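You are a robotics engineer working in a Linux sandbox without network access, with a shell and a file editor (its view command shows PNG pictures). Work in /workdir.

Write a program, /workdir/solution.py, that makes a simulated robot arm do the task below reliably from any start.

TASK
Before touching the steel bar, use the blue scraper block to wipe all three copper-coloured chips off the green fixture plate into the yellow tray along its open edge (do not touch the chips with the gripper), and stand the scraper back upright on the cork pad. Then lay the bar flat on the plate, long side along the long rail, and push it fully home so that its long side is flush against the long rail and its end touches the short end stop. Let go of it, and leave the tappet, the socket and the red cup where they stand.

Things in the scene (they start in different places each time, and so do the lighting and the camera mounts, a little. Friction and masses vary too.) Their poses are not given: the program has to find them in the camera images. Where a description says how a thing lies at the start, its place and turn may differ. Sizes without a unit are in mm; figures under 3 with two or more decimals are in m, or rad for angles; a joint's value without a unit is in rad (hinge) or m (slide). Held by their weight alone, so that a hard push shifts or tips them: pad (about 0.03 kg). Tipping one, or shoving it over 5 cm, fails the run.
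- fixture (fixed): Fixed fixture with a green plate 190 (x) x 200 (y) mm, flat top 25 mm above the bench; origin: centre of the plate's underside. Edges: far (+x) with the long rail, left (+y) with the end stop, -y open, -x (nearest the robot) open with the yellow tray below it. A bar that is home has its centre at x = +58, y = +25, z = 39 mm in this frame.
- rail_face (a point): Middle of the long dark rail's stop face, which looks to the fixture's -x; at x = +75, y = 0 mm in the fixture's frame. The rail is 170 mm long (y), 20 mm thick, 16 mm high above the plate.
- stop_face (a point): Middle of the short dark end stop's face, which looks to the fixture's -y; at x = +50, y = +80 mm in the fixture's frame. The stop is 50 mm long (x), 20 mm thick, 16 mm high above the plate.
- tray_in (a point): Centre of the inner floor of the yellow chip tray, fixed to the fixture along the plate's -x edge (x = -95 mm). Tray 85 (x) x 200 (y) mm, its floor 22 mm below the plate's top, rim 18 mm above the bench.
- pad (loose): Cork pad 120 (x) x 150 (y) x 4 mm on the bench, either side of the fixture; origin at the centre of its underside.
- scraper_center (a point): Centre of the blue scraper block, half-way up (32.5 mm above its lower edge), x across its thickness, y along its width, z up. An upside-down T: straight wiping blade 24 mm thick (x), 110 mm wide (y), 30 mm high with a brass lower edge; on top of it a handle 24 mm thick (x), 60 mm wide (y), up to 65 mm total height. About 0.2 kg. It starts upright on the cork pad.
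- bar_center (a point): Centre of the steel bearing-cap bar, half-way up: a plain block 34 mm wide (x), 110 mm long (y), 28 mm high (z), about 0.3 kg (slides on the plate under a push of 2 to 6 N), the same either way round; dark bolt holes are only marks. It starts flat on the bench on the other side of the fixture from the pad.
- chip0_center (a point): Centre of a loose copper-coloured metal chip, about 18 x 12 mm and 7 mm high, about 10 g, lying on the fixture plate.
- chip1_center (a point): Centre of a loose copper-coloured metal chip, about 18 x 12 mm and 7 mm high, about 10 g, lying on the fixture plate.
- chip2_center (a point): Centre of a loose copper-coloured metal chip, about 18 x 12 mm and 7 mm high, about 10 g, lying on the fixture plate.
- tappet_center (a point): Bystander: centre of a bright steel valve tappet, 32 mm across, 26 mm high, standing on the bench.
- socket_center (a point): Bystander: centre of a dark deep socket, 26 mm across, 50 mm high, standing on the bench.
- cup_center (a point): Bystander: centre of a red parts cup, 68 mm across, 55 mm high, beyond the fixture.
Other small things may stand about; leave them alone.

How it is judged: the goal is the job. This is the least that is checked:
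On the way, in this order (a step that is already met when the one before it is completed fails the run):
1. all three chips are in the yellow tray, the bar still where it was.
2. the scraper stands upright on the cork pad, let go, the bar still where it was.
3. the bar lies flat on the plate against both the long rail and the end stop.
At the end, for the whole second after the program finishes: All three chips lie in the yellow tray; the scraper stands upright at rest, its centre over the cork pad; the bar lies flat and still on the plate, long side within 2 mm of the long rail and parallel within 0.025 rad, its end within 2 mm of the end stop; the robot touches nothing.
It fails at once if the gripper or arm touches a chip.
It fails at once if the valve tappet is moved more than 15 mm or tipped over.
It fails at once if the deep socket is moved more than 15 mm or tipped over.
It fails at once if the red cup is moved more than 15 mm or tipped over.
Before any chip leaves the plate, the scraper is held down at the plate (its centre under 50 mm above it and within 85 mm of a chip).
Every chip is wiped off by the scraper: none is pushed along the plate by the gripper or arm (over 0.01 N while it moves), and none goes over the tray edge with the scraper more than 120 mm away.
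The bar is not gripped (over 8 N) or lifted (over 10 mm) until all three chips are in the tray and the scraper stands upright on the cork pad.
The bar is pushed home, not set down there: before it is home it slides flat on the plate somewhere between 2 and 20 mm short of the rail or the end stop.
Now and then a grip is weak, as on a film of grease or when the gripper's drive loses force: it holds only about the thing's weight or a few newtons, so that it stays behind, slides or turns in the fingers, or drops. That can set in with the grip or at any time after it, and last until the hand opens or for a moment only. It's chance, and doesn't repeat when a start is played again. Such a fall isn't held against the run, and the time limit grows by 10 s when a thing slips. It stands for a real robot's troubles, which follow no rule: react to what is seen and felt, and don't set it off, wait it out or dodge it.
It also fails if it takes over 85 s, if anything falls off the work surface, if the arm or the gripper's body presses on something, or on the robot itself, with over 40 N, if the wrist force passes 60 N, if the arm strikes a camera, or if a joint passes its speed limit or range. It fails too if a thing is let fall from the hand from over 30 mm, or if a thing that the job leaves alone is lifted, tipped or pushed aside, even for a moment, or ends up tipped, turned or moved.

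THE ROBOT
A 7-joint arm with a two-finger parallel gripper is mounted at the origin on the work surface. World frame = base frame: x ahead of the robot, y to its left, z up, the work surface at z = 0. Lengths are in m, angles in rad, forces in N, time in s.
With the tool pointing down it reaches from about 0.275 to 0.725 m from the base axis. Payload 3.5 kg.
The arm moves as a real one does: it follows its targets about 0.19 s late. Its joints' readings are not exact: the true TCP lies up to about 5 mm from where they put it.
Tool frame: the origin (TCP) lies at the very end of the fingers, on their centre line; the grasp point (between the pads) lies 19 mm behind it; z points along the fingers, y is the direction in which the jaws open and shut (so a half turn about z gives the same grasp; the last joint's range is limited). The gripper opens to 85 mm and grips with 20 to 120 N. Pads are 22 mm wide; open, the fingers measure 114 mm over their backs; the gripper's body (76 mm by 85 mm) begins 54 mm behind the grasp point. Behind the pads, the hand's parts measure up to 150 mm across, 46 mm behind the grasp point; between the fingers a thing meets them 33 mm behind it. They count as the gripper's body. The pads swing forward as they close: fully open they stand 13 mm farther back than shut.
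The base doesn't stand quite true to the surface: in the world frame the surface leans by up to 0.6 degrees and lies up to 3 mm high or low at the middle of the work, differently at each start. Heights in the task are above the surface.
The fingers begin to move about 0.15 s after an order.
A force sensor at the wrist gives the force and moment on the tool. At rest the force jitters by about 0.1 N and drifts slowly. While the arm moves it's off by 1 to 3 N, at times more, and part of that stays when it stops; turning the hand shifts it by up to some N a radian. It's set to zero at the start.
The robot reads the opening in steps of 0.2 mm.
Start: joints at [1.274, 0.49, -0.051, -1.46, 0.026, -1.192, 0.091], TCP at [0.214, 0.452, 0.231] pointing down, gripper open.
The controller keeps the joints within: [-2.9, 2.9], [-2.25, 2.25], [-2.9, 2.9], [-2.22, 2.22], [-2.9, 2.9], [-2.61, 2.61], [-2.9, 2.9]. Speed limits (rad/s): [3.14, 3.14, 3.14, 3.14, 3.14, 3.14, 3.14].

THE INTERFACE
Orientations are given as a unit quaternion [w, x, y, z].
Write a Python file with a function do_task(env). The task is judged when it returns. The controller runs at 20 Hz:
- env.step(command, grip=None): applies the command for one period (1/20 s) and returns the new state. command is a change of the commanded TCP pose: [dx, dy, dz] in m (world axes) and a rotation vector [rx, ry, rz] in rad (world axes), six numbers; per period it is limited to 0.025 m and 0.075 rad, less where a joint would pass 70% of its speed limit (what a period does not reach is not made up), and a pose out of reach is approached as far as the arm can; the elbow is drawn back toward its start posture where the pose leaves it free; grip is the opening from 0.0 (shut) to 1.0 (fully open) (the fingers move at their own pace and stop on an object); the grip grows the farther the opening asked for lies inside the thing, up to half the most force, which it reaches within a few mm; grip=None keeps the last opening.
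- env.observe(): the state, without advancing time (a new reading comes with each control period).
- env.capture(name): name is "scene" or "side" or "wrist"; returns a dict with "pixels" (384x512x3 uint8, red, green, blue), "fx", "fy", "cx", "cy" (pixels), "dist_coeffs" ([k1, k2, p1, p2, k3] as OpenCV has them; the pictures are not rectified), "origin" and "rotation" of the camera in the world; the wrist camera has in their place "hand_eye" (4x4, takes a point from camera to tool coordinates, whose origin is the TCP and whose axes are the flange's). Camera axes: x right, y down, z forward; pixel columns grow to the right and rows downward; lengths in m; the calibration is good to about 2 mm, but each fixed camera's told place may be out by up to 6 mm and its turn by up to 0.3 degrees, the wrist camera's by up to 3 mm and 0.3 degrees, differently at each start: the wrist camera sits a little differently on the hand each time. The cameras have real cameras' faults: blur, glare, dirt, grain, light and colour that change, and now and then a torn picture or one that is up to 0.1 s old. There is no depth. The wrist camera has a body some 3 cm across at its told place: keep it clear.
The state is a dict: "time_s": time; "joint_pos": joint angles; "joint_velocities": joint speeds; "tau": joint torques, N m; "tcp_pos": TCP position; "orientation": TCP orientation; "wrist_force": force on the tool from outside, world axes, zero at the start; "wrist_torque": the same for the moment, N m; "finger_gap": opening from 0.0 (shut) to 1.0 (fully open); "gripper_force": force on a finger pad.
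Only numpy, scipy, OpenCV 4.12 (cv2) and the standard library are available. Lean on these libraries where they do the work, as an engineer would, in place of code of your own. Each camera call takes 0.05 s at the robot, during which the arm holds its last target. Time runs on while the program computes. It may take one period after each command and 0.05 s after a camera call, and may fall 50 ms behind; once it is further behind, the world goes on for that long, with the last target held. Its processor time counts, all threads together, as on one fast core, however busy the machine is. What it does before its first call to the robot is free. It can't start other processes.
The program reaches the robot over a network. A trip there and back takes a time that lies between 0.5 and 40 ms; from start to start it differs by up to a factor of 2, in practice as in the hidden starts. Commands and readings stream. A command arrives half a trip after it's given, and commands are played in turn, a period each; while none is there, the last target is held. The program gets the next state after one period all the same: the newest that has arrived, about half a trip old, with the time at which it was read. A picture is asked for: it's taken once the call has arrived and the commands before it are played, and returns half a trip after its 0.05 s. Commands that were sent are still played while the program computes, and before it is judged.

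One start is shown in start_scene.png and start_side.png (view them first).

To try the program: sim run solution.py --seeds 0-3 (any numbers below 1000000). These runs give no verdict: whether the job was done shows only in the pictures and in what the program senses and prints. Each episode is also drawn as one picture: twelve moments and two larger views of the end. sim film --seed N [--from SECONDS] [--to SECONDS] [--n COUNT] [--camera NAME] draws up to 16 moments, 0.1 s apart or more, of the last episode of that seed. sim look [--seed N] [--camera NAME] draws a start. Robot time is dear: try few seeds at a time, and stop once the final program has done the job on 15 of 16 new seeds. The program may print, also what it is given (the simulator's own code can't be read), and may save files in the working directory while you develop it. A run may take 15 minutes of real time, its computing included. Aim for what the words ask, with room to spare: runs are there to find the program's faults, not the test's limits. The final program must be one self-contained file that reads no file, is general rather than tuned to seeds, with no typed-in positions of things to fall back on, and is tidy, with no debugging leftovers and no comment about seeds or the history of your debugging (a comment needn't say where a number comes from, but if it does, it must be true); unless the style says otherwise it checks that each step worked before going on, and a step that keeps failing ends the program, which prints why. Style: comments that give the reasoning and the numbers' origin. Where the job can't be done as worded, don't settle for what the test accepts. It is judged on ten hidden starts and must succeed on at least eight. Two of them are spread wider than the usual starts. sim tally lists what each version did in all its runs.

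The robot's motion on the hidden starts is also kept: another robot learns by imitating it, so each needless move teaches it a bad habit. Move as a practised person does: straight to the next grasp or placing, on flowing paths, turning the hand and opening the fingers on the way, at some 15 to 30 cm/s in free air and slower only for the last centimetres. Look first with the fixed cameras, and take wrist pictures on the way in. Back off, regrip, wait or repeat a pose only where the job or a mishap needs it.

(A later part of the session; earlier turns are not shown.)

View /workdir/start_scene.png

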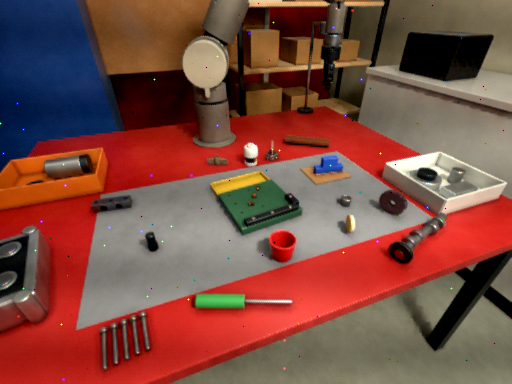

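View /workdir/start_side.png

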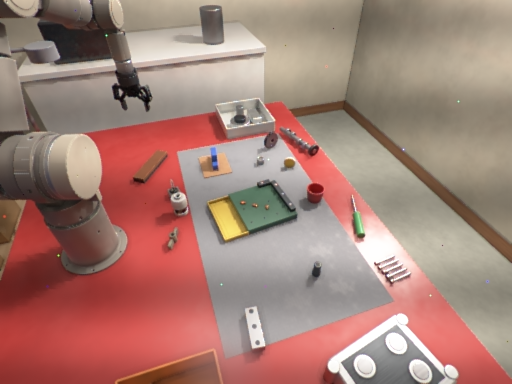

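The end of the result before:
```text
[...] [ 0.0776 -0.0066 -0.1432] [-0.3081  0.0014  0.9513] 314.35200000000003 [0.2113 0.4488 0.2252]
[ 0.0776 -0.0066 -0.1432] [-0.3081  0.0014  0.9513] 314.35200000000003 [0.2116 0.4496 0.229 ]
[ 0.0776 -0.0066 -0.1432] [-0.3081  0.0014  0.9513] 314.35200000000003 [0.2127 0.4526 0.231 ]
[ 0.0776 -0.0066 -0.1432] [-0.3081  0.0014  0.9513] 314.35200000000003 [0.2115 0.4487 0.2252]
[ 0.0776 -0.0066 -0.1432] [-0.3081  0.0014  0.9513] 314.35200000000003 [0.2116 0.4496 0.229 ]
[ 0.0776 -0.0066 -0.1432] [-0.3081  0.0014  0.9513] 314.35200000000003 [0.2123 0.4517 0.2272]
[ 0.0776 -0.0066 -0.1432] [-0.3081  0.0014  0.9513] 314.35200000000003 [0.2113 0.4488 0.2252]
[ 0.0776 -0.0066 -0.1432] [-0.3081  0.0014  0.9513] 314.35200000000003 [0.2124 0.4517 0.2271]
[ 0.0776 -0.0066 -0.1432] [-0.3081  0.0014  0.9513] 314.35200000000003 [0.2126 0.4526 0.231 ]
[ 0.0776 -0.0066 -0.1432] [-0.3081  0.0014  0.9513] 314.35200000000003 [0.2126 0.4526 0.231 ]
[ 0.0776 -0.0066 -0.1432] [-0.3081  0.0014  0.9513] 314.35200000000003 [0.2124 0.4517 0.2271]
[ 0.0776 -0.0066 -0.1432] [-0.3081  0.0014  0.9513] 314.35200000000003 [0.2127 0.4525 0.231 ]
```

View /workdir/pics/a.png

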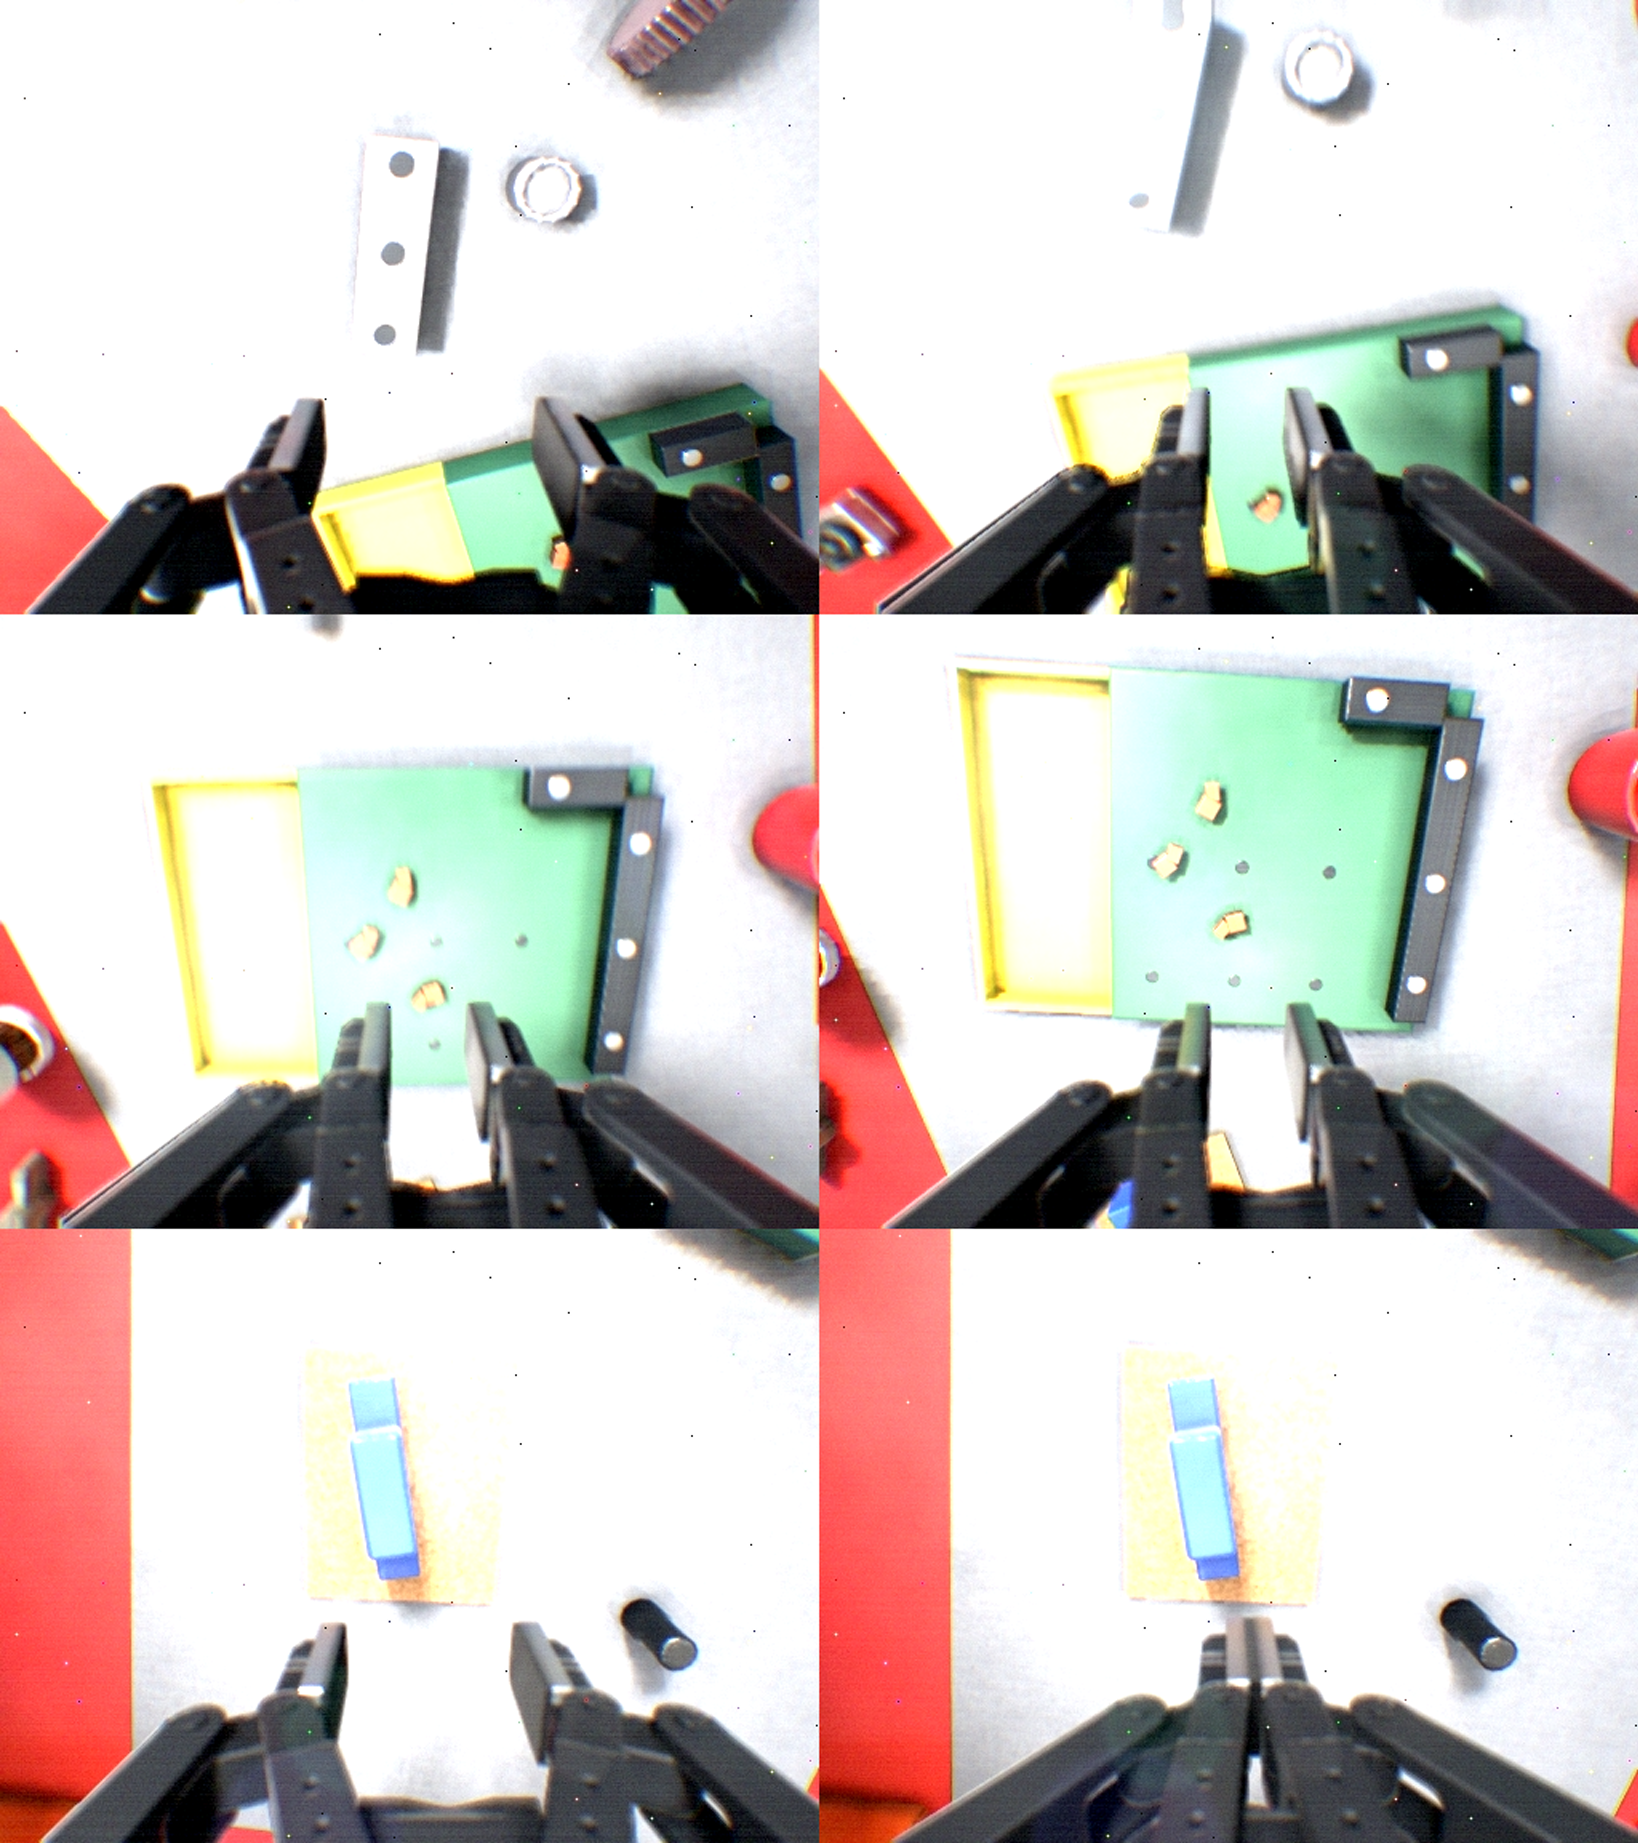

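```bash
cd /workdir; python3 - <<'E'
import pickle,cv2,numpy as np,glob
fs=sorted(glob.glob('data/g*.pkl'),key=lambda f:int(f.split('g')[1].split('_')[0]))
out=[];full=[]
for f in fs:
    d=pickle.load(open(f,'rb'));c=d['wrist'][0];im=c['pixels'][...,::-1]
    big=cv2.resize(im,None,fx=4,fy=4,interpolation=cv2.INTER_CUBIC)
    T=np.linalg.inv(c['hand_eye']);K=np.array([[c['fx'],0,c['cx']],[0,c['fy'],c['cy']],[0,0,1]])
    for s in(-1,1):
        P=np.array([[x,s*.0425,z] for x,z in[(.011,-.013),(-.011,-.013),(-.011,-.05),(.011,-.05)]])
        uv=cv2.projectPoints(P@T[:3,:3].T+T[:3,3],np.zeros(3),np.zeros(3),K,c['dist_coeffs'])[0][:,0]
        cv2.polylines(big,[((uv+.5)*4).astype(np.int32)],True,(0,255,0),1)
    out.append(np.hstack([big[940:1380,480:760],big[940:1380,1380:1680]]));full.append(im)
cv2.imwrite('pics/a.png',np.vstack([np.hstack(out[i:i+3]) for i in range(0,12,3)]))
cv2.imwrite('pics/b.png',np.vstack([np.hstack(full[i:i+3]) for i in range(0,12,3)]))
E
```

View /workdir/pics/a.png

View /workdir/pics/b.png

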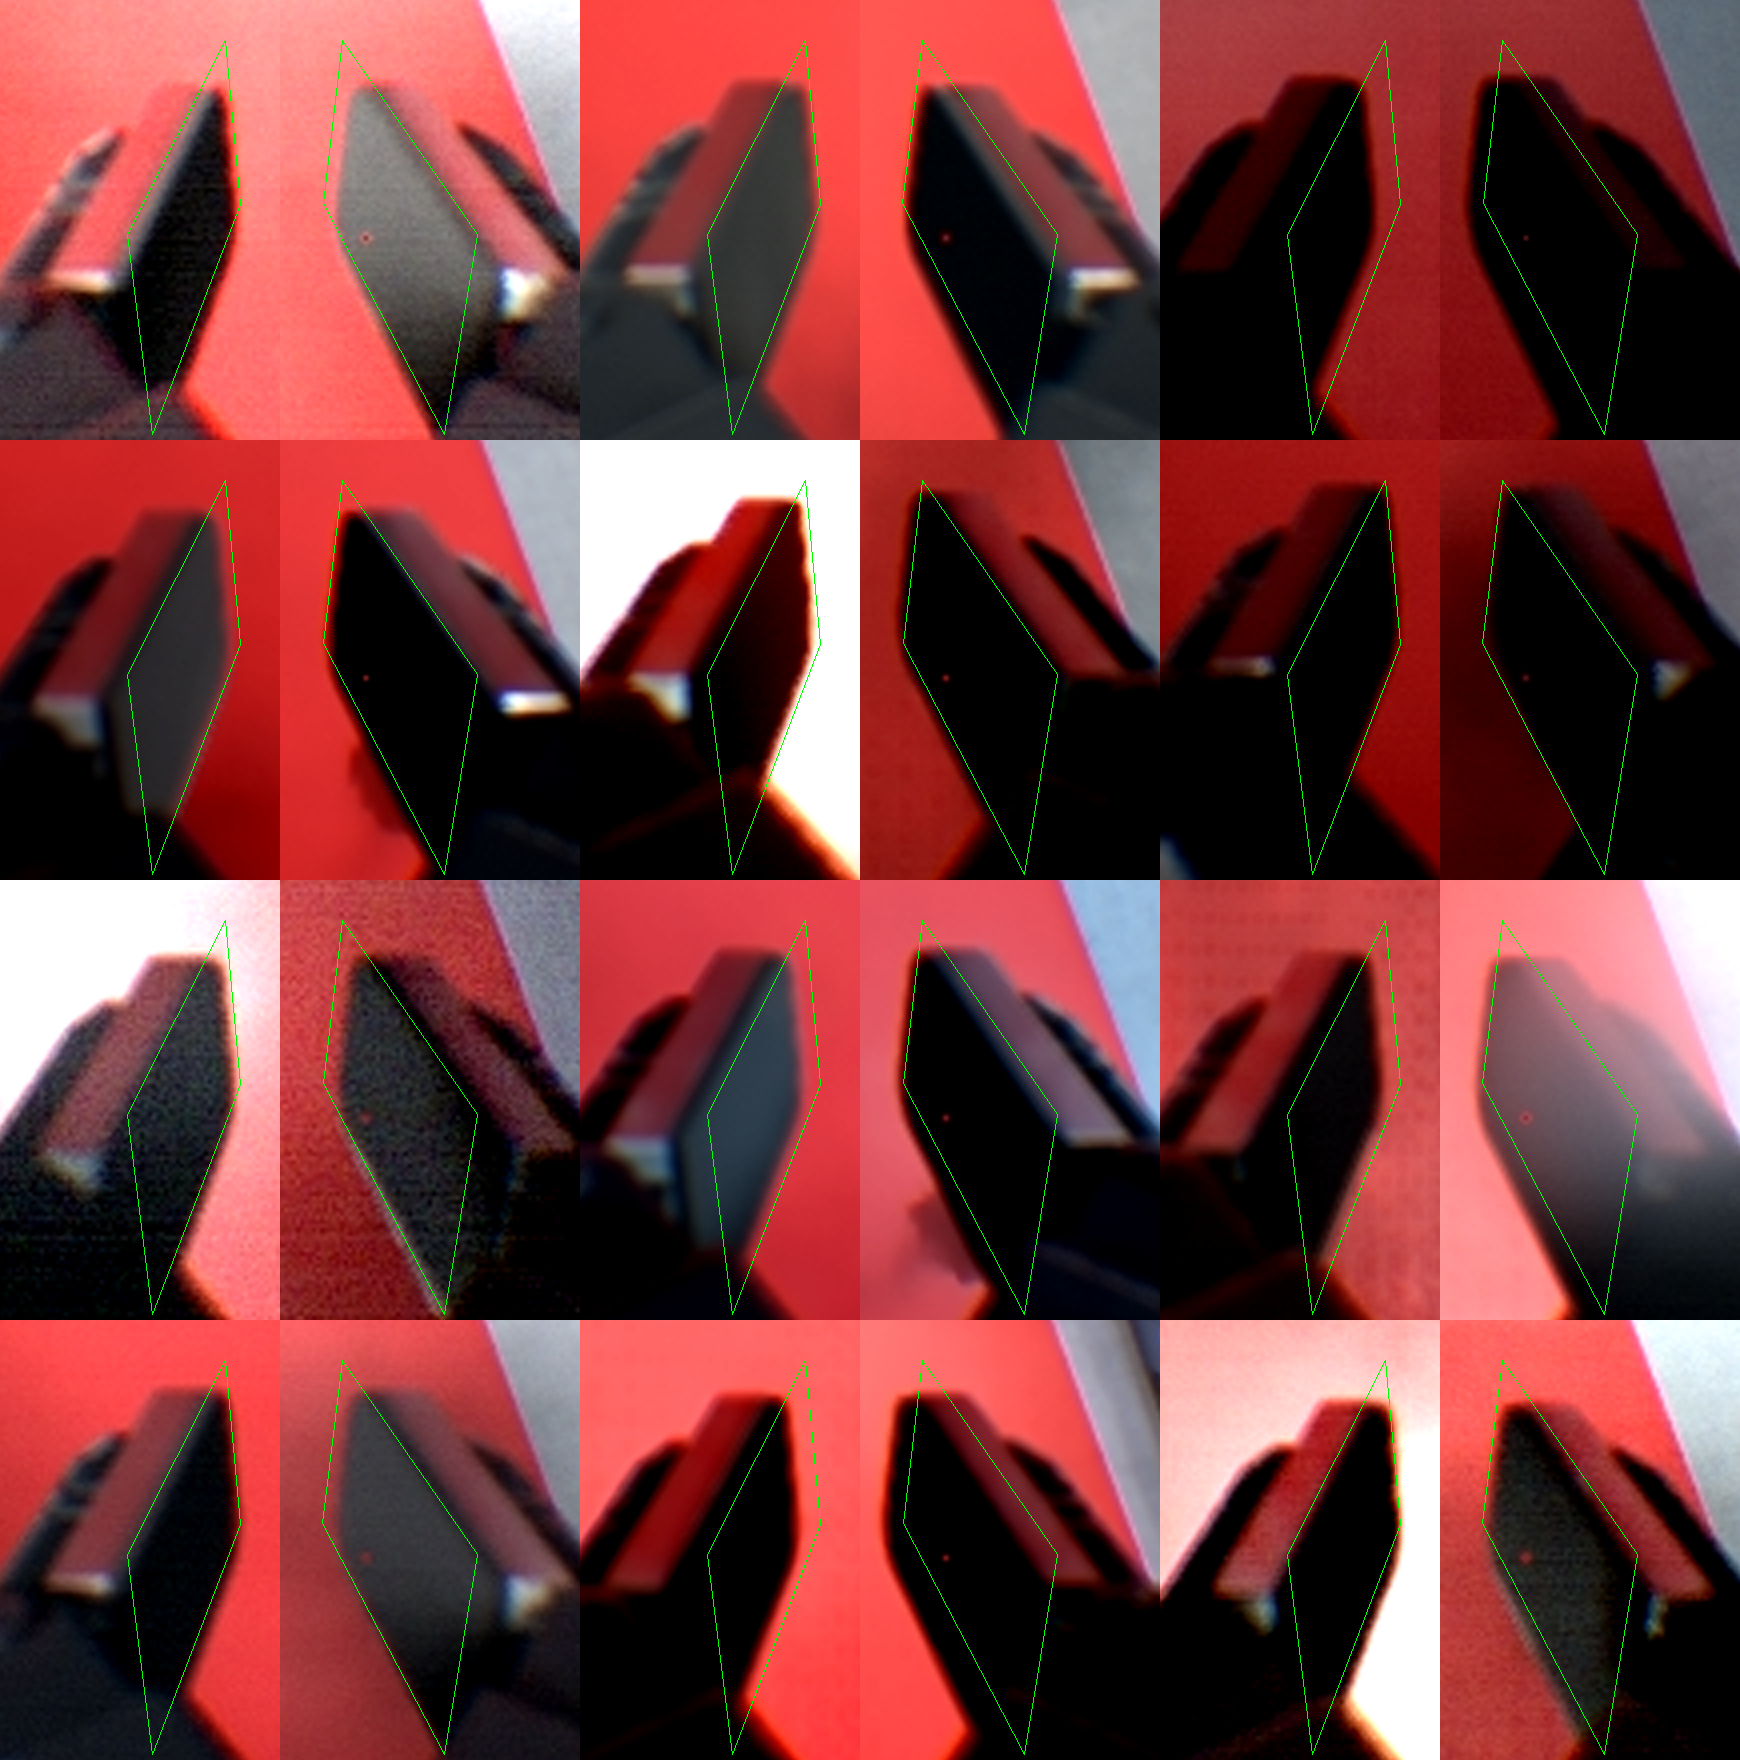

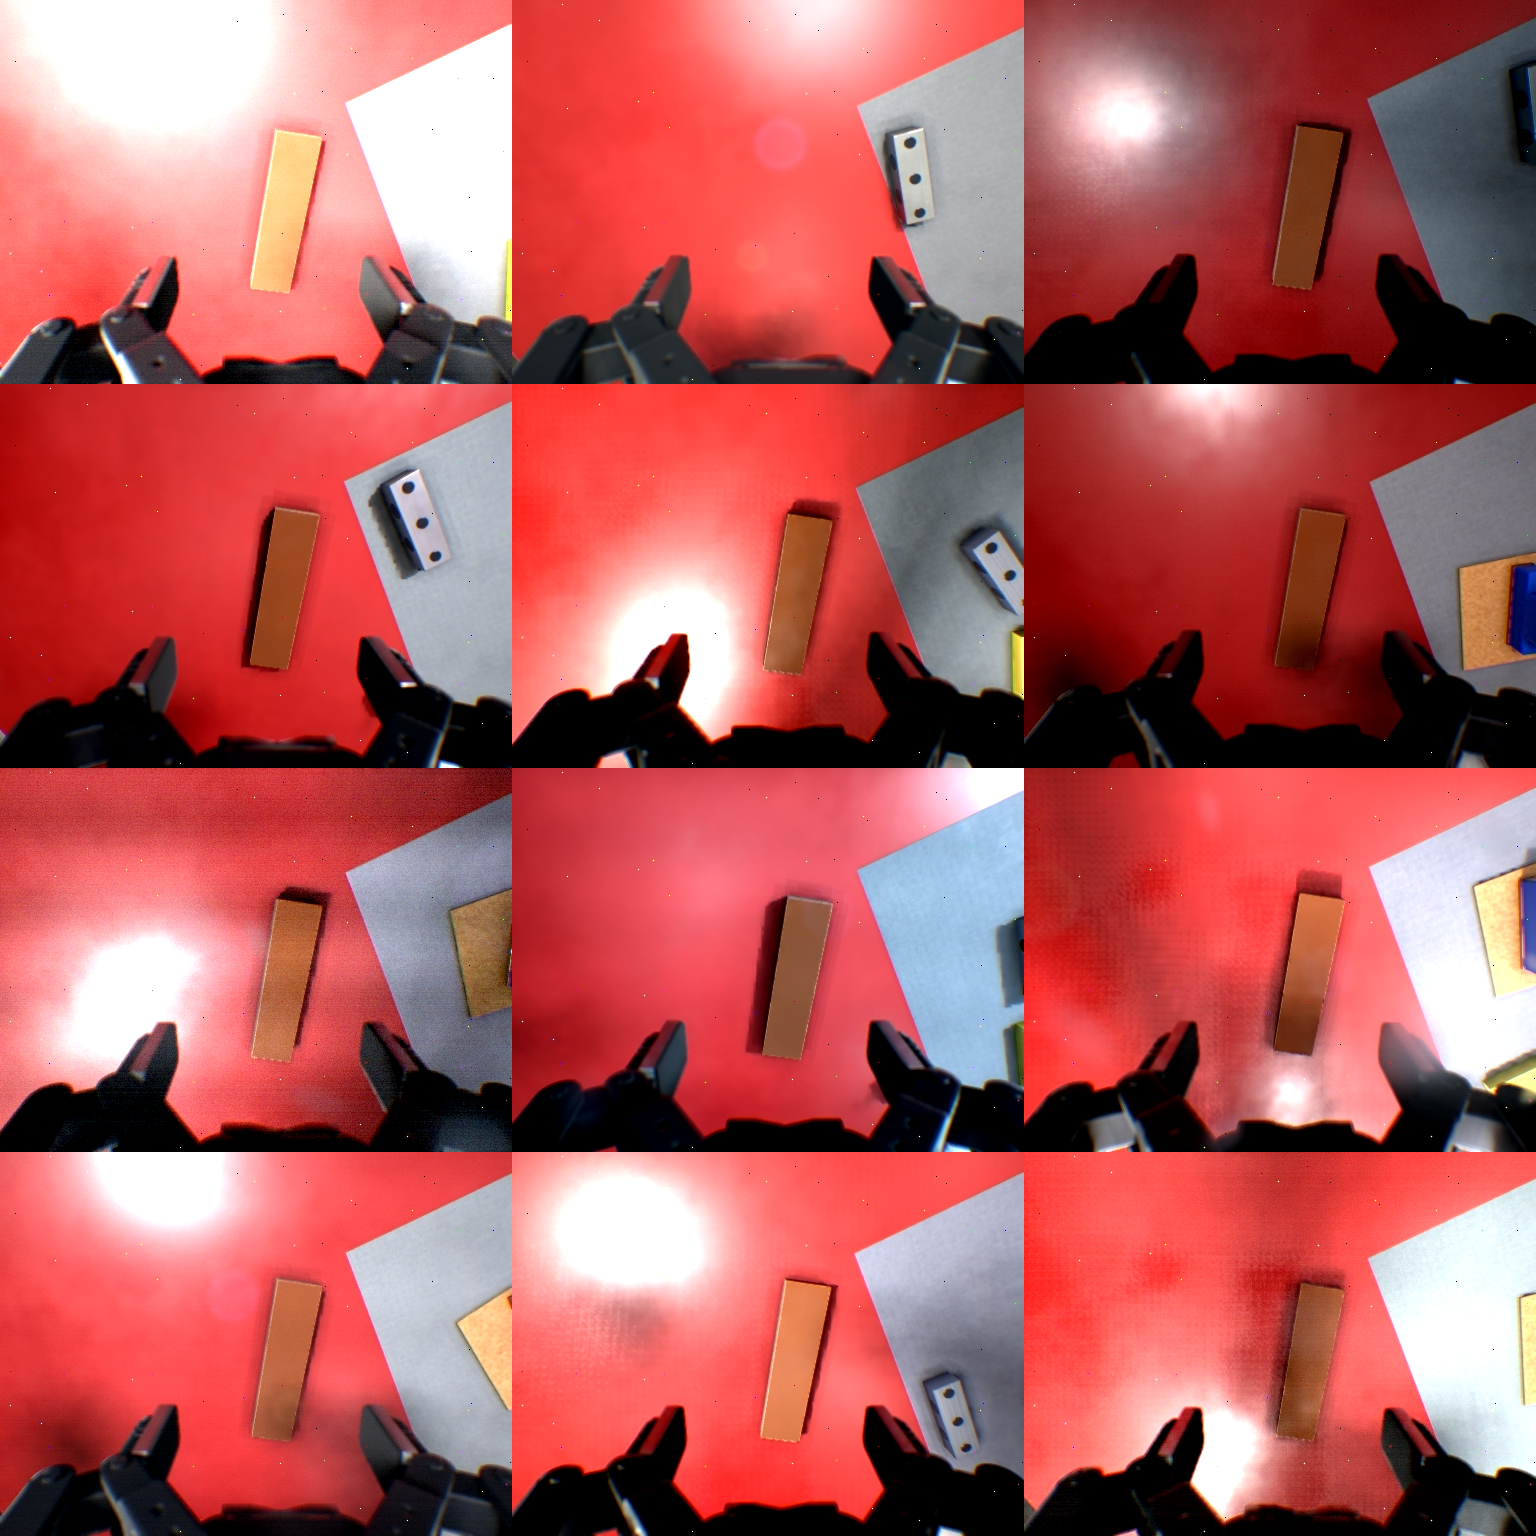

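```bash
cd /workdir; cat > vis.py <<'E'
import itertools

import cv2
import numpy as np
from scipy.spatial.transform import Rotation

cv2.setNumThreads(1)
MM = 1e-3
UP = np.array([0.0, 0.0, 1.0])


# ---------------------------------------------------------------- poses (4x4 matrices)

def make_pose(position=(0, 0, 0), rotvec=(0, 0, 0)):
    pose = np.eye(4)
    pose[:3, :3] = cv2.Rodrigues(np.array(rotvec, float))[0]
    pose[:3, 3] = position
    return pose


def flat_pose(x, y, z, yaw=0.0):
    return make_pose((x, y, z), (0, 0, yaw))


def quat_pose(position, wxyz):
    return make_pose(position, Rotation.from_quat(np.roll(wxyz, -1)).as_rotvec())


def apply(pose, points):
    return np.asarray(points, float) @ pose[:3, :3].T + pose[:3, 3]


def inv(pose):
    return np.linalg.inv(pose)


def yaw_of(pose):
    return np.arctan2(pose[1, 0], pose[0, 0])


def wrap(angle, period=2 * np.pi):
    return (angle + period / 2) % period - period / 2


def nudge(pose, delta):
    """Shift by delta[:3] and turn by delta[3:] about the pose's own origin, in world axes."""
    moved = make_pose(pose[:3, 3] + delta[:3], delta[3:])
    moved[:3, :3] = moved[:3, :3] @ pose[:3, :3]
    return moved


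def corners(box):
    return np.array(list(itertools.product(*box.T)))


# ---------------------------------------------------------------- shapes

def box_mm(x, y, z):
    """A box as its lower and upper corner, from three ranges in mm."""
    return np.sort(np.array([x, y, z], float).T, axis=0) * MM


class Shape:
    """A rigid thing as boxes and round marks, sampled into edge points for fitting to pictures."""

    def __init__(self, boxes, marks=(), spacing=6 * MM):
        self.boxes = np.array(boxes)
        rows = []
        axes = np.eye(3)
        for box, along in itertools.product(self.boxes, range(3)):
            a, b = (along + 1) % 3, (along + 2) % 3
            length = box[1, along] - box[0, along]
            count = int(round(length / spacing))
            for i, j, k in itertools.product((0, 1), (0, 1), range(count)):
                point = np.empty(3)
                point[[a, b, along]] = box[i, a], box[j, b], box[0, along] + (k + 0.5) * length / count
                face_a, face_b = axes[a] * (2 * i - 1), axes[b] * (2 * j - 1)
                # Where another box carries a face straight on, there is no edge to see.
                filled = [self._inside(point + 0.2 * MM * d) for d in (face_a - face_b, face_b - face_a, face_a + face_b)]
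                if sum(filled) in (0, 2):
                    rows.append((point, axes[along], face_a + face_b))
        for centre, axis, radius in marks:
            a, b = axes[(axis + 1) % 3], axes[(axis + 2) % 3]
            for angle in np.arange(10) * np.pi / 5:
                out = a * np.cos(angle) + b * np.sin(angle)
                rows.append((np.array(centre) * MM + radius * MM * out, np.cross(axes[axis], out), out))
        self.points, self.tangents, _ = (np.array(column) for column in zip(*rows))

    def _inside(self, point):
        return bool(np.any(np.all((point > self.boxes[:, 0]) & (point < self.boxes[:, 1]), axis=1)))

    def visible(self, eye):
        """Which edge points the shape does not hide from an eye given in its own frame (slab test)."""
        rays = (eye - self.points)[:, None, None]
        inner = self.boxes + np.array([[0.05], [-0.05]]) * MM
        hits = (inner[None] - self.points[:, None, None]) / np.where(rays == 0, 1e-12, rays)
        enter, leave = hits.min(axis=2).max(axis=2), hits.max(axis=2).min(axis=2)
        return ~np.any((enter < leave) & (leave > 0), axis=1)


FIXTURE = Shape([box_mm((-95, 95), (-100, 100), (0, 25)),
                 box_mm((75, 95), (-85, 85), (25, 41)),
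                 box_mm((25, 75), (80, 100), (25, 41)),
                 box_mm((-180, -95), (-100, 100), (0, 18))], spacing=8 * MM)
SCRAPER = Shape([box_mm((-12, 12), (-55, 55), (0, 30)), box_mm((-12, 12), (-30, 30), (30, 65))], spacing=5 * MM)
BAR = Shape([box_mm((-17, 17), (-55, 55), (-14, 14))], [((0, y, 14), 2, 5.5) for y in (-42, 0, 42)], spacing=5 * MM)
PAD = Shape([box_mm((-60, 60), (-75, 75), (2, 4))], spacing=8 * MM)


# ---------------------------------------------------------------- pictures

class View:
    """One undistorted picture with the pose of the camera that took it."""
    _maps = {}

    def __init__(self, shot, pose):
        self.pose = pose
        self.K = np.array([[shot["fx"], 0, shot["cx"]], [0, shot["fy"], shot["cy"]], [0, 0, 1]])
        raw = shot["pixels"]
        key = (*self.K.ravel(), *shot["dist_coeffs"])
        if key not in self._maps:
            self._maps[key] = cv2.initUndistortRectifyMap(
                self.K, np.asarray(shot["dist_coeffs"]), None, self.K, raw.shape[1::-1], cv2.CV_32FC1)
        # Hot pixels are replaced by the local median; the rest keeps its sharpness.
        median = cv2.medianBlur(raw, 3)
        clean = np.where(cv2.absdiff(raw, median) > 70, median, raw).astype(np.float32)
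        self.image = cv2.remap(clean, *self._maps[key], cv2.INTER_LINEAR, borderMode=cv2.BORDER_REPLICATE)
        self.free = np.zeros(raw.shape[:2], np.uint8)
        self.free[4:-4, 4:-4] = 1

    def project(self, points):
        local = apply(inv(self.pose), points)
        return (local @ self.K.T)[..., :2] / np.maximum(local[..., 2:], 0.01)

    def hide(self, boxes, pose):
        """Mark what these boxes cover as unusable."""
        for box in boxes:
            outline = cv2.convexHull(np.round(self.project(apply(pose, corners(box)))).astype(np.int32))
            cv2.fillConvexPoly(self.free, outline, 0)

    def sees(self, pixels):
        u, v = np.round(pixels).astype(int).T
        return self.free[v.clip(0, self.free.shape[0] - 1), u.clip(0, self.free.shape[1] - 1)] > 0

    def plan(self, pose, size, step):
        """The picture laid out on a pose's xy plane, centred on its origin (rows x, columns y), and where it is usable."""
        rows, columns = (int(round(s / step)) + 1 for s in size)
        grid = np.array([[0, step, -size[0] / 2], [step, 0, -size[1] / 2], [0, 0, 0], [0, 0, 1]])
        warp = self.K @ (inv(self.pose) @ pose @ grid)[:3]
        image = cv2.warpPerspective(self.image, warp, (columns, rows), flags=cv2.INTER_LINEAR | cv2.WARP_INVERSE_MAP,
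                                    borderMode=cv2.BORDER_REPLICATE)
        free = cv2.warpPerspective(self.free, warp, (columns, rows), flags=cv2.INTER_NEAREST | cv2.WARP_INVERSE_MAP)
        return image, free > 0


class Edges:
    """A shape's visible edge points in one view, with the picture's edge strength across each of them."""
    SUB = 0.5  # pixels between the samples of a profile

    def __init__(self, shape, pose, view, reach):
        keep = shape.visible(apply(inv(pose), view.pose[:3, 3]))
        points = apply(pose, shape.points[keep])
        pixels = view.project(points)
        along = view.project(points + MM * shape.tangents[keep] @ pose[:3, :3].T) - pixels
        scale = np.linalg.norm(along, axis=1)
        keep = view.sees(pixels) & (scale > 0.25 * scale.max(initial=0))  # drops edges seen end-on
        points, pixels, along = points[keep], pixels[keep], along[keep] / scale[keep, None]
        self.count = len(points)
        if not self.count:
            return
        across = along[:, ::-1] * (1, -1)
        # Pixels by which each edge moves across itself per unit of shift and of turn.
        shift = np.stack([((view.project(points + MM * axis) - pixels) * across).sum(1) / MM for axis in np.eye(3)], 1)
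        self.jacobian = np.hstack([shift, np.cross(points - pose[:3, 3], shift)])
        half = int(np.ceil((reach * scale.max() / MM + 2) / self.SUB))
        self.offsets = np.arange(-half, half + 1) * self.SUB
        wide = np.arange(-half - 2, half + 3) * self.SUB
        line = (pixels[:, None] + across[:, None] * wide[None, :, None]).astype(np.float32)
        along = along.astype(np.float32)[:, None]
        colour = sum(cv2.remap(view.image, line + k * along, None, cv2.INTER_LINEAR, borderMode=cv2.BORDER_REPLICATE)
                     for k in (-1.3, 0, 1.3)) / 3
        self.contrast = np.linalg.norm(colour[:, 4:] - colour[:, :-4], axis=2)
        self.contrast *= cv2.remap(view.free, line[:, 2:-2].copy(), None, cv2.INTER_NEAREST)
        # Saturating, so that a few glaring edges cannot outvote many faint ones.
        self.strength = self.contrast / (self.contrast + 30)

    def score(self, deltas):
        columns = np.rint(self.jacobian.astype(np.float32) @ (deltas.T / self.SUB).astype(np.float32)).astype(np.int32)
        columns = (columns + len(self.offsets) // 2).clip(0, len(self.offsets) - 1)
        return np.take_along_axis(self.strength, columns, axis=1).sum(0)

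    def peaks(self, delta, width):
        """Offset and weight of the best edge near where `delta` puts each point."""
        c = self.contrast
        peak = (c[:, 1:-1] >= c[:, :-2]) & (c[:, 1:-1] > c[:, 2:])
        miss = self.offsets[1:-1] - (self.jacobian @ delta)[:, None]
        merit = peak * self.strength[:, 1:-1] ** 2 * np.exp(-0.5 * (miss / width) ** 2)
        rows, best = np.arange(self.count), merit.argmax(1)
        left, mid, right = c[rows, best], c[rows, best + 1], c[rows, best + 2]
        fine = (0.5 * (right - left) / np.maximum(2 * mid - left - right, 1e-3)).clip(-0.5, 0.5)
        return self.offsets[best + 1] + fine * self.SUB, merit[rows, best]


def search(shape, pose, view, reach, turn, step):
    """Best shift and turn in the plane by trying them all, so that the fine fit starts at the right edges."""
    radius = np.linalg.norm(shape.points[:, :2], axis=1).max()
    edges = Edges(shape, pose, view, 1.42 * reach + turn * radius)
    if not edges.count:
        return pose
    shifts = np.linspace(-reach, reach, 2 * int(np.ceil(reach / step)) + 1)
    turns = np.linspace(-turn, turn, 2 * int(np.ceil(0.7 * turn * radius / step)) + 1)
    deltas = np.zeros((len(shifts) ** 2 * len(turns), 6))
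    deltas[:, [0, 1, 5]] = np.stack(np.meshgrid(shifts, shifts, turns), -1).reshape(-1, 3)
    return nudge(pose, deltas[edges.score(deltas).argmax()])


def refine(shape, pose, view, slack, widths=(2.5, 1.2)):
    """Robust least squares on the edges. `slack` is the spread of the first guess in its six freedoms.

    Returns the pose and the support: the mean weight of the edge points, from 0 (no edges there) to 1.
    """
    total, support = np.zeros(6), 0.0
    stiffness = np.diag(1 / np.square(slack))
    for width in widths:
        edges = Edges(shape, pose, view, 6 * MM)
        if edges.count < 15:
            return pose, 0.0
        delta = np.zeros(6)
        for _ in range(4):
            offset, weight = edges.peaks(delta, width)
            weighted = edges.jacobian.T * weight
            delta = np.linalg.solve(weighted @ edges.jacobian + stiffness, weighted @ offset - stiffness @ total)
        pose, total, support = nudge(pose, delta), total + delta, weight.mean()
    return pose, support


WORK_CENTRE, WORK_SIZE, PLAN_STEP = (0.5, 0.0), (0.6, 1.2), 2.5 * MM


def outline_scores(view, height, lines, spots, yaws, centre=WORK_CENTRE, size=WORK_SIZE):
    """How well a flat pattern of straight edges and dark spots fits at each place and yaw of a level plane."""
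    image, free = view.plan(flat_pose(*centre, height), size, PLAN_STEP)
    image = cv2.GaussianBlur(image, None, 0.8)
    gx, gy = cv2.Sobel(image, -1, 0, 1, scale=0.25), cv2.Sobel(image, -1, 1, 0, scale=0.25)
    xx, xy, yy = (cv2.transform(p, np.ones((1, 3))) * free for p in (gx * gx, gx * gy, gy * gy))
    grey = cv2.cvtColor(image, cv2.COLOR_RGB2GRAY)
    dark = cv2.morphologyEx(grey, cv2.MORPH_BLACKHAT, cv2.getStructuringElement(cv2.MORPH_ELLIPSE, (9, 9))) * free
    margin = int(0.25 / PLAN_STEP)

    def padded(layer):
        return cv2.copyMakeBorder(layer.astype(np.float32), *[margin] * 4, cv2.BORDER_CONSTANT)

    def shifted(layer, offset):
        i, j = margin + np.round(offset[:2] / PLAN_STEP).astype(int)
        return layer[i:i + grey.shape[0], j:j + grey.shape[1]]

    dark = padded(cv2.dilate(dark / (dark + 20), np.ones((2, 2))))
    scores = []
    for yaw in yaws:
        turn = flat_pose(0, 0, 0, yaw)
        c, s = np.cos(yaw), np.sin(yaw)
        energy = c * c * xx + 2 * c * s * xy + s * s * yy
        across_x, across_y = np.sqrt(np.maximum(energy, 0)), np.sqrt(np.maximum(xx + yy - energy, 0))
        # An edge counts only by as much as it runs the right way, so clutter and grain score little.
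        layers = [padded(np.maximum(a - b, 0) / (a + 20)) for a, b in ((across_x, across_y), (across_y, across_x))]
        score, count = np.zeros_like(grey), 0
        for start, end in lines:
            n = max(int(np.hypot(*np.subtract(end, start)) / 14), 3)
            for t in (np.arange(n) + 0.5) / n:
                point = apply(turn, np.r_[np.add(start, t * np.subtract(end, start)), 0] * MM)
                score += shifted(layers[int(start[1] == end[1])], point)
            count += n
        score /= count
        for spot in spots:
            score += shifted(dark, apply(turn, np.r_[spot, 0] * MM)) * (0.5 / len(spots))
        scores.append(score)
    return np.array(scores)


def rectangle(x, y):
    return [((a, y[0]), (a, y[1])) for a in x] + [((x[0], b), (x[1], b)) for b in y]


def best_places(scores, yaws, height, count, centre=WORK_CENTRE, size=WORK_SIZE):
    """The best few places on which the views' score maps agree, as (score, pose)."""
    # The fixed cameras can disagree by a centimetre (their told places and turns are out).
    total = sum(np.array([cv2.dilate(layer, np.ones((5, 5))) + 0.1 * layer for layer in s]) for s in scores) / len(scores)
    best, places = total.max(0), []
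    for _ in range(count):
        i, j = np.unravel_index(best.argmax(), best.shape)
        x, y = np.array(centre) - np.array(size) / 2 + np.array([i, j]) * PLAN_STEP
        places.append((best[i, j], flat_pose(x, y, height, yaws[total[:, i, j].argmax()])))
        cv2.circle(best, (int(j), int(i)), 12, 0, -1)
    return places
E
cat > t1.py <<'E'
from vis import *
import pickle,glob,time
fs=sorted(glob.glob('data/g*.pkl'),key=lambda f:int(f.split('g')[1].split('_')[0]))
def draw(v,items,z=3):
    im=cv2.resize(v.image.clip(0,255).astype(np.uint8)[...,::-1],None,fx=z,fy=z,interpolation=cv2.INTER_CUBIC)
    for sh,p in items:
        k=sh.visible(apply(inv(p),v.pose[:3,3]))
        for u in v.project(apply(p,sh.points[k])): cv2.circle(im,tuple(int(a) for a in (u+.5)*z),1,(255,0,255),-1)
    return im
if __name__=='__main__':
  for f in fs:
    d=pickle.load(open(f,'rb'))
    vs=[View(d[n][0],quat_pose(d[n][0]['origin'],d[n][0]['rotation'])) for n in('scene','side')]
    t=time.time()
    yaws=np.radians(np.arange(-90,90,7.5))
    sc=[outline_scores(v,.028,rectangle((-17,17),(-55,55)),[(0,-42),(0,0),(0,42)],yaws) for v in vs]
    pl=best_places(sc,yaws,.014,4)
    print(f,round(time.time()-t,2))
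    for s,p in pl:
        r=[refine(BAR,search(BAR,p,v,.012,.1,.002),v,[.01,.01,1e-4,1e-4,1e-4,.1]) for v in vs]
        print('   %.2f'%s,p[:2,3].round(3),round(np.degrees(yaw_of(p))),[(q[:2,3].round(3),round(np.degrees(yaw_of(q))),round(float(u),2)) for q,u in r])
E
python3 t1.py
```

```text
data/g0_873.pkl 0.71
   0.74 [0.265 0.4  ] -30 [(array([0.278, 0.393]), -27, 0.36), (array([0.25 , 0.403]), -22, 0.27)]
   0.74 [ 0.552 -0.017] 75 [(array([ 0.556, -0.008]), 74, 0.33), (array([ 0.544, -0.019]), 75, 0.25)]
   0.74 [ 0.582 -0.025] 75 [(array([ 0.588, -0.017]), 74, 0.35), (array([ 0.593, -0.033]), 70, 0.22)]
   0.74 [ 0.612 -0.04 ] 75 [(array([ 0.62 , -0.025]), 76, 0.35), (array([ 0.617, -0.043]), 71, 0.21)]
data/g1_1492.pkl 0.51
   0.79 [0.36  0.378] -7 [(array([0.356, 0.378]), -11, 0.51), (array([0.358, 0.377]), -10, 0.45)]
   0.71 [ 0.645 -0.102] -15 [(array([ 0.643, -0.1  ]), -11, 0.39), (array([ 0.651, -0.092]), -5, 0.28)]
   0.70 [ 0.658 -0.055] -15 [(array([ 0.652, -0.057]), -12, 0.4), (array([ 0.671, -0.067]), -12, 0.34)]
   0.70 [ 0.64  -0.132] -7 [(array([ 0.635, -0.145]), -10, 0.37), (array([ 0.648, -0.146]), -11, 0.29)]
data/g2_1490.pkl 0.25
   0.72 [0.498 0.375] -7 [(array([0.501, 0.374]), -8, 0.44), (array([0.493, 0.371]), -6, 0.2)]
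   0.68 [ 0.695 -0.152] -75 [(array([ 0.709, -0.149]), -75, 0.17), (array([ 0.705, -0.139]), -78, 0.16)]
   0.66 [0.722 0.015] 15 [(array([0.732, 0.006]), 14, 0.33), (array([0.709, 0.008]), 11, 0.24)]
   0.65 [ 0.735 -0.062] 7 [(array([ 0.747, -0.054]), 13, 0.3), (array([ 0.727, -0.074]), 12, 0.24)]
data/g3_1493.pkl 0.45
   0.86 [ 0.628 -0.132] 0 [(array([ 0.629, -0.134]), 2, 0.42), (array([ 0.633, -0.139]), 3, 0.38)]
   0.81 [ 0.625 -0.102] 0 [(array([ 0.627, -0.102]), 2, 0.44), (array([ 0.632, -0.123]), 0, 0.34)]
   0.79 [ 0.625 -0.07 ] 0 [(array([ 0.626, -0.062]), 1, 0.42), (array([ 0.629, -0.077]), 4, 0.34)]
   0.76 [ 0.63  -0.162] 0 [(array([ 0.63 , -0.171]), 1, 0.38), (array([ 0.631, -0.154]), -4, 0.35)]
data/g4_1491.pkl 0.32
   0.65 [ 0.648 -0.562] -75 [(array([ 0.621, -0.575]), -79, 0.19), (array([ 0.644, -0.565]), -79, 0.24)]
   0.65 [ 0.617 -0.572] -75 [(array([ 0.607, -0.579]), -77, 0.19), (array([ 0.628, -0.568]), -78, 0.27)]
   0.63 [0.682 0.03 ] -15 [(array([0.663, 0.02 ]), -11, 0.37), (array([0.687, 0.021]), -12, 0.28)]
   0.62 [ 0.678 -0.555] -75 [(array([ 0.663, -0.567]), -78, 0.18), (array([ 0.673, -0.558]), -79, 0.27)]
data/g5_3222.pkl 0.3
   0.97 [ 0.54 -0.39] -7 [(array([ 0.545, -0.391]), -3, 0.43), (array([ 0.534, -0.391]), -5, 0.51)]
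   0.78 [ 0.542 -0.142] 82 [(array([ 0.546, -0.133]), 79, 0.26), (array([ 0.539, -0.135]), 83, 0.32)]
   0.77 [ 0.605 -0.15 ] 82 [(array([ 0.591, -0.141]), 84, 0.33), (array([ 0.615, -0.143]), 85, 0.31)]
   0.76 [ 0.575 -0.147] 82 [(array([ 0.583, -0.14 ]), 84, 0.32), (array([ 0.576, -0.139]), 83, 0.28)]
data/g6_3383.pkl 0.31
   0.78 [ 0.562 -0.3  ] 30 [(array([ 0.562, -0.303]), 31, 0.3), (array([ 0.562, -0.298]), 32, 0.32)]
   0.59 [ 0.645 -0.562] -75 [(array([ 0.628, -0.57 ]), -77, 0.22), (array([ 0.633, -0.564]), -78, 0.18)]
   0.58 [ 0.682 -0.555] -75 [(array([ 0.675, -0.559]), -78, 0.22), (array([ 0.679, -0.554]), -79, 0.19)]
   0.57 [ 0.6   -0.572] -75 [(array([ 0.585, -0.586]), -68, 0.2), (array([ 0.593, -0.574]), -72, 0.14)]
data/g7_3411.pkl 0.31
   0.76 [0.682 0.028] -7 [(array([0.679, 0.025]), -9, 0.31), (array([0.684, 0.025]), -12, 0.37)]
   0.74 [0.69  0.083] -7 [(array([0.685, 0.077]), -8, 0.3), (array([0.695, 0.071]), -7, 0.35)]
   0.72 [0.485 0.293] -7 [(array([0.482, 0.292]), -7, 0.35), (array([0.485, 0.29 ]), -5, 0.37)]
   0.71 [ 0.558 -0.022] 75 [(array([ 0.56 , -0.007]), 81, 0.2), (array([ 0.552, -0.03 ]), 81, 0.27)]
data/g8_3414.pkl 0.32
   0.84 [ 0.378 -0.288] -30 [(array([ 0.384, -0.283]), -30, 0.39), (array([ 0.373, -0.292]), -28, 0.47)]
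   0.72 [0.678 0.432] 82 [(array([0.688, 0.435]), 85, 0.29), (array([0.688, 0.432]), 89, 0.31)]
   0.72 [0.648 0.438] 82 [(array([0.664, 0.436]), 82, 0.29), (array([0.625, 0.433]), 89, 0.29)]
   0.69 [0.653 0.028] 15 [(array([0.661, 0.022]), 9, 0.42), (array([0.657, 0.016]), 7, 0.32)]
data/g9_4341.pkl 0.31
   1.06 [ 0.363 -0.26 ] -38 [(array([ 0.362, -0.262]), -39, 0.47), (array([ 0.361, -0.262]), -38, 0.5)]
   0.75 [ 0.7   -0.022] 7 [(array([ 0.686, -0.021]), 9, 0.36), (array([ 0.69, -0.02]), 9, 0.32)]
   0.74 [ 0.695 -0.055] 7 [(array([ 0.691, -0.054]), 9, 0.32), (array([ 0.696, -0.062]), 9, 0.33)]
   0.73 [ 0.605 -0.19 ] -82 [(array([ 0.591, -0.184]), -86, 0.26), (array([ 0.585, -0.198]), -82, 0.22)]
data/g10_4985.pkl 0.28
   0.81 [0.368 0.243] 0 [(array([0.366, 0.239]), -1, 0.49), (array([0.367, 0.246]), -1, 0.28)]
   0.63 [ 0.673 -0.55 ] -75 [(array([ 0.664, -0.555]), -79, 0.17), (array([ 0.672, -0.554]), -79, 0.26)]
   0.62 [ 0.643 -0.555] -75 [(array([ 0.652, -0.557]), -79, 0.16), (array([ 0.64 , -0.542]), -77, 0.22)]
   0.61 [ 0.703 -0.1  ] -15 [(array([ 0.689, -0.097]), -10, 0.31), (array([ 0.705, -0.11 ]), -6, 0.18)]
data/g11_5489.pkl 0.31
   0.93 [ 0.45  -0.327] -7 [(array([ 0.454, -0.327]), -1, 0.37), (array([ 0.451, -0.325]), -10, 0.43)]
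   0.68 [ 0.48  -0.342] -15 [(array([ 0.462, -0.331]), -21, 0.32), (array([ 0.484, -0.341]), -10, 0.31)]
   0.68 [0.655 0.445] -90 [(array([0.655, 0.439]), -94, 0.24), (array([0.681, 0.448]), -88, 0.27)]
   0.67 [0.62  0.448] -90 [(array([0.608, 0.445]), -91, 0.22), (array([0.625, 0.448]), -90, 0.28)]
```

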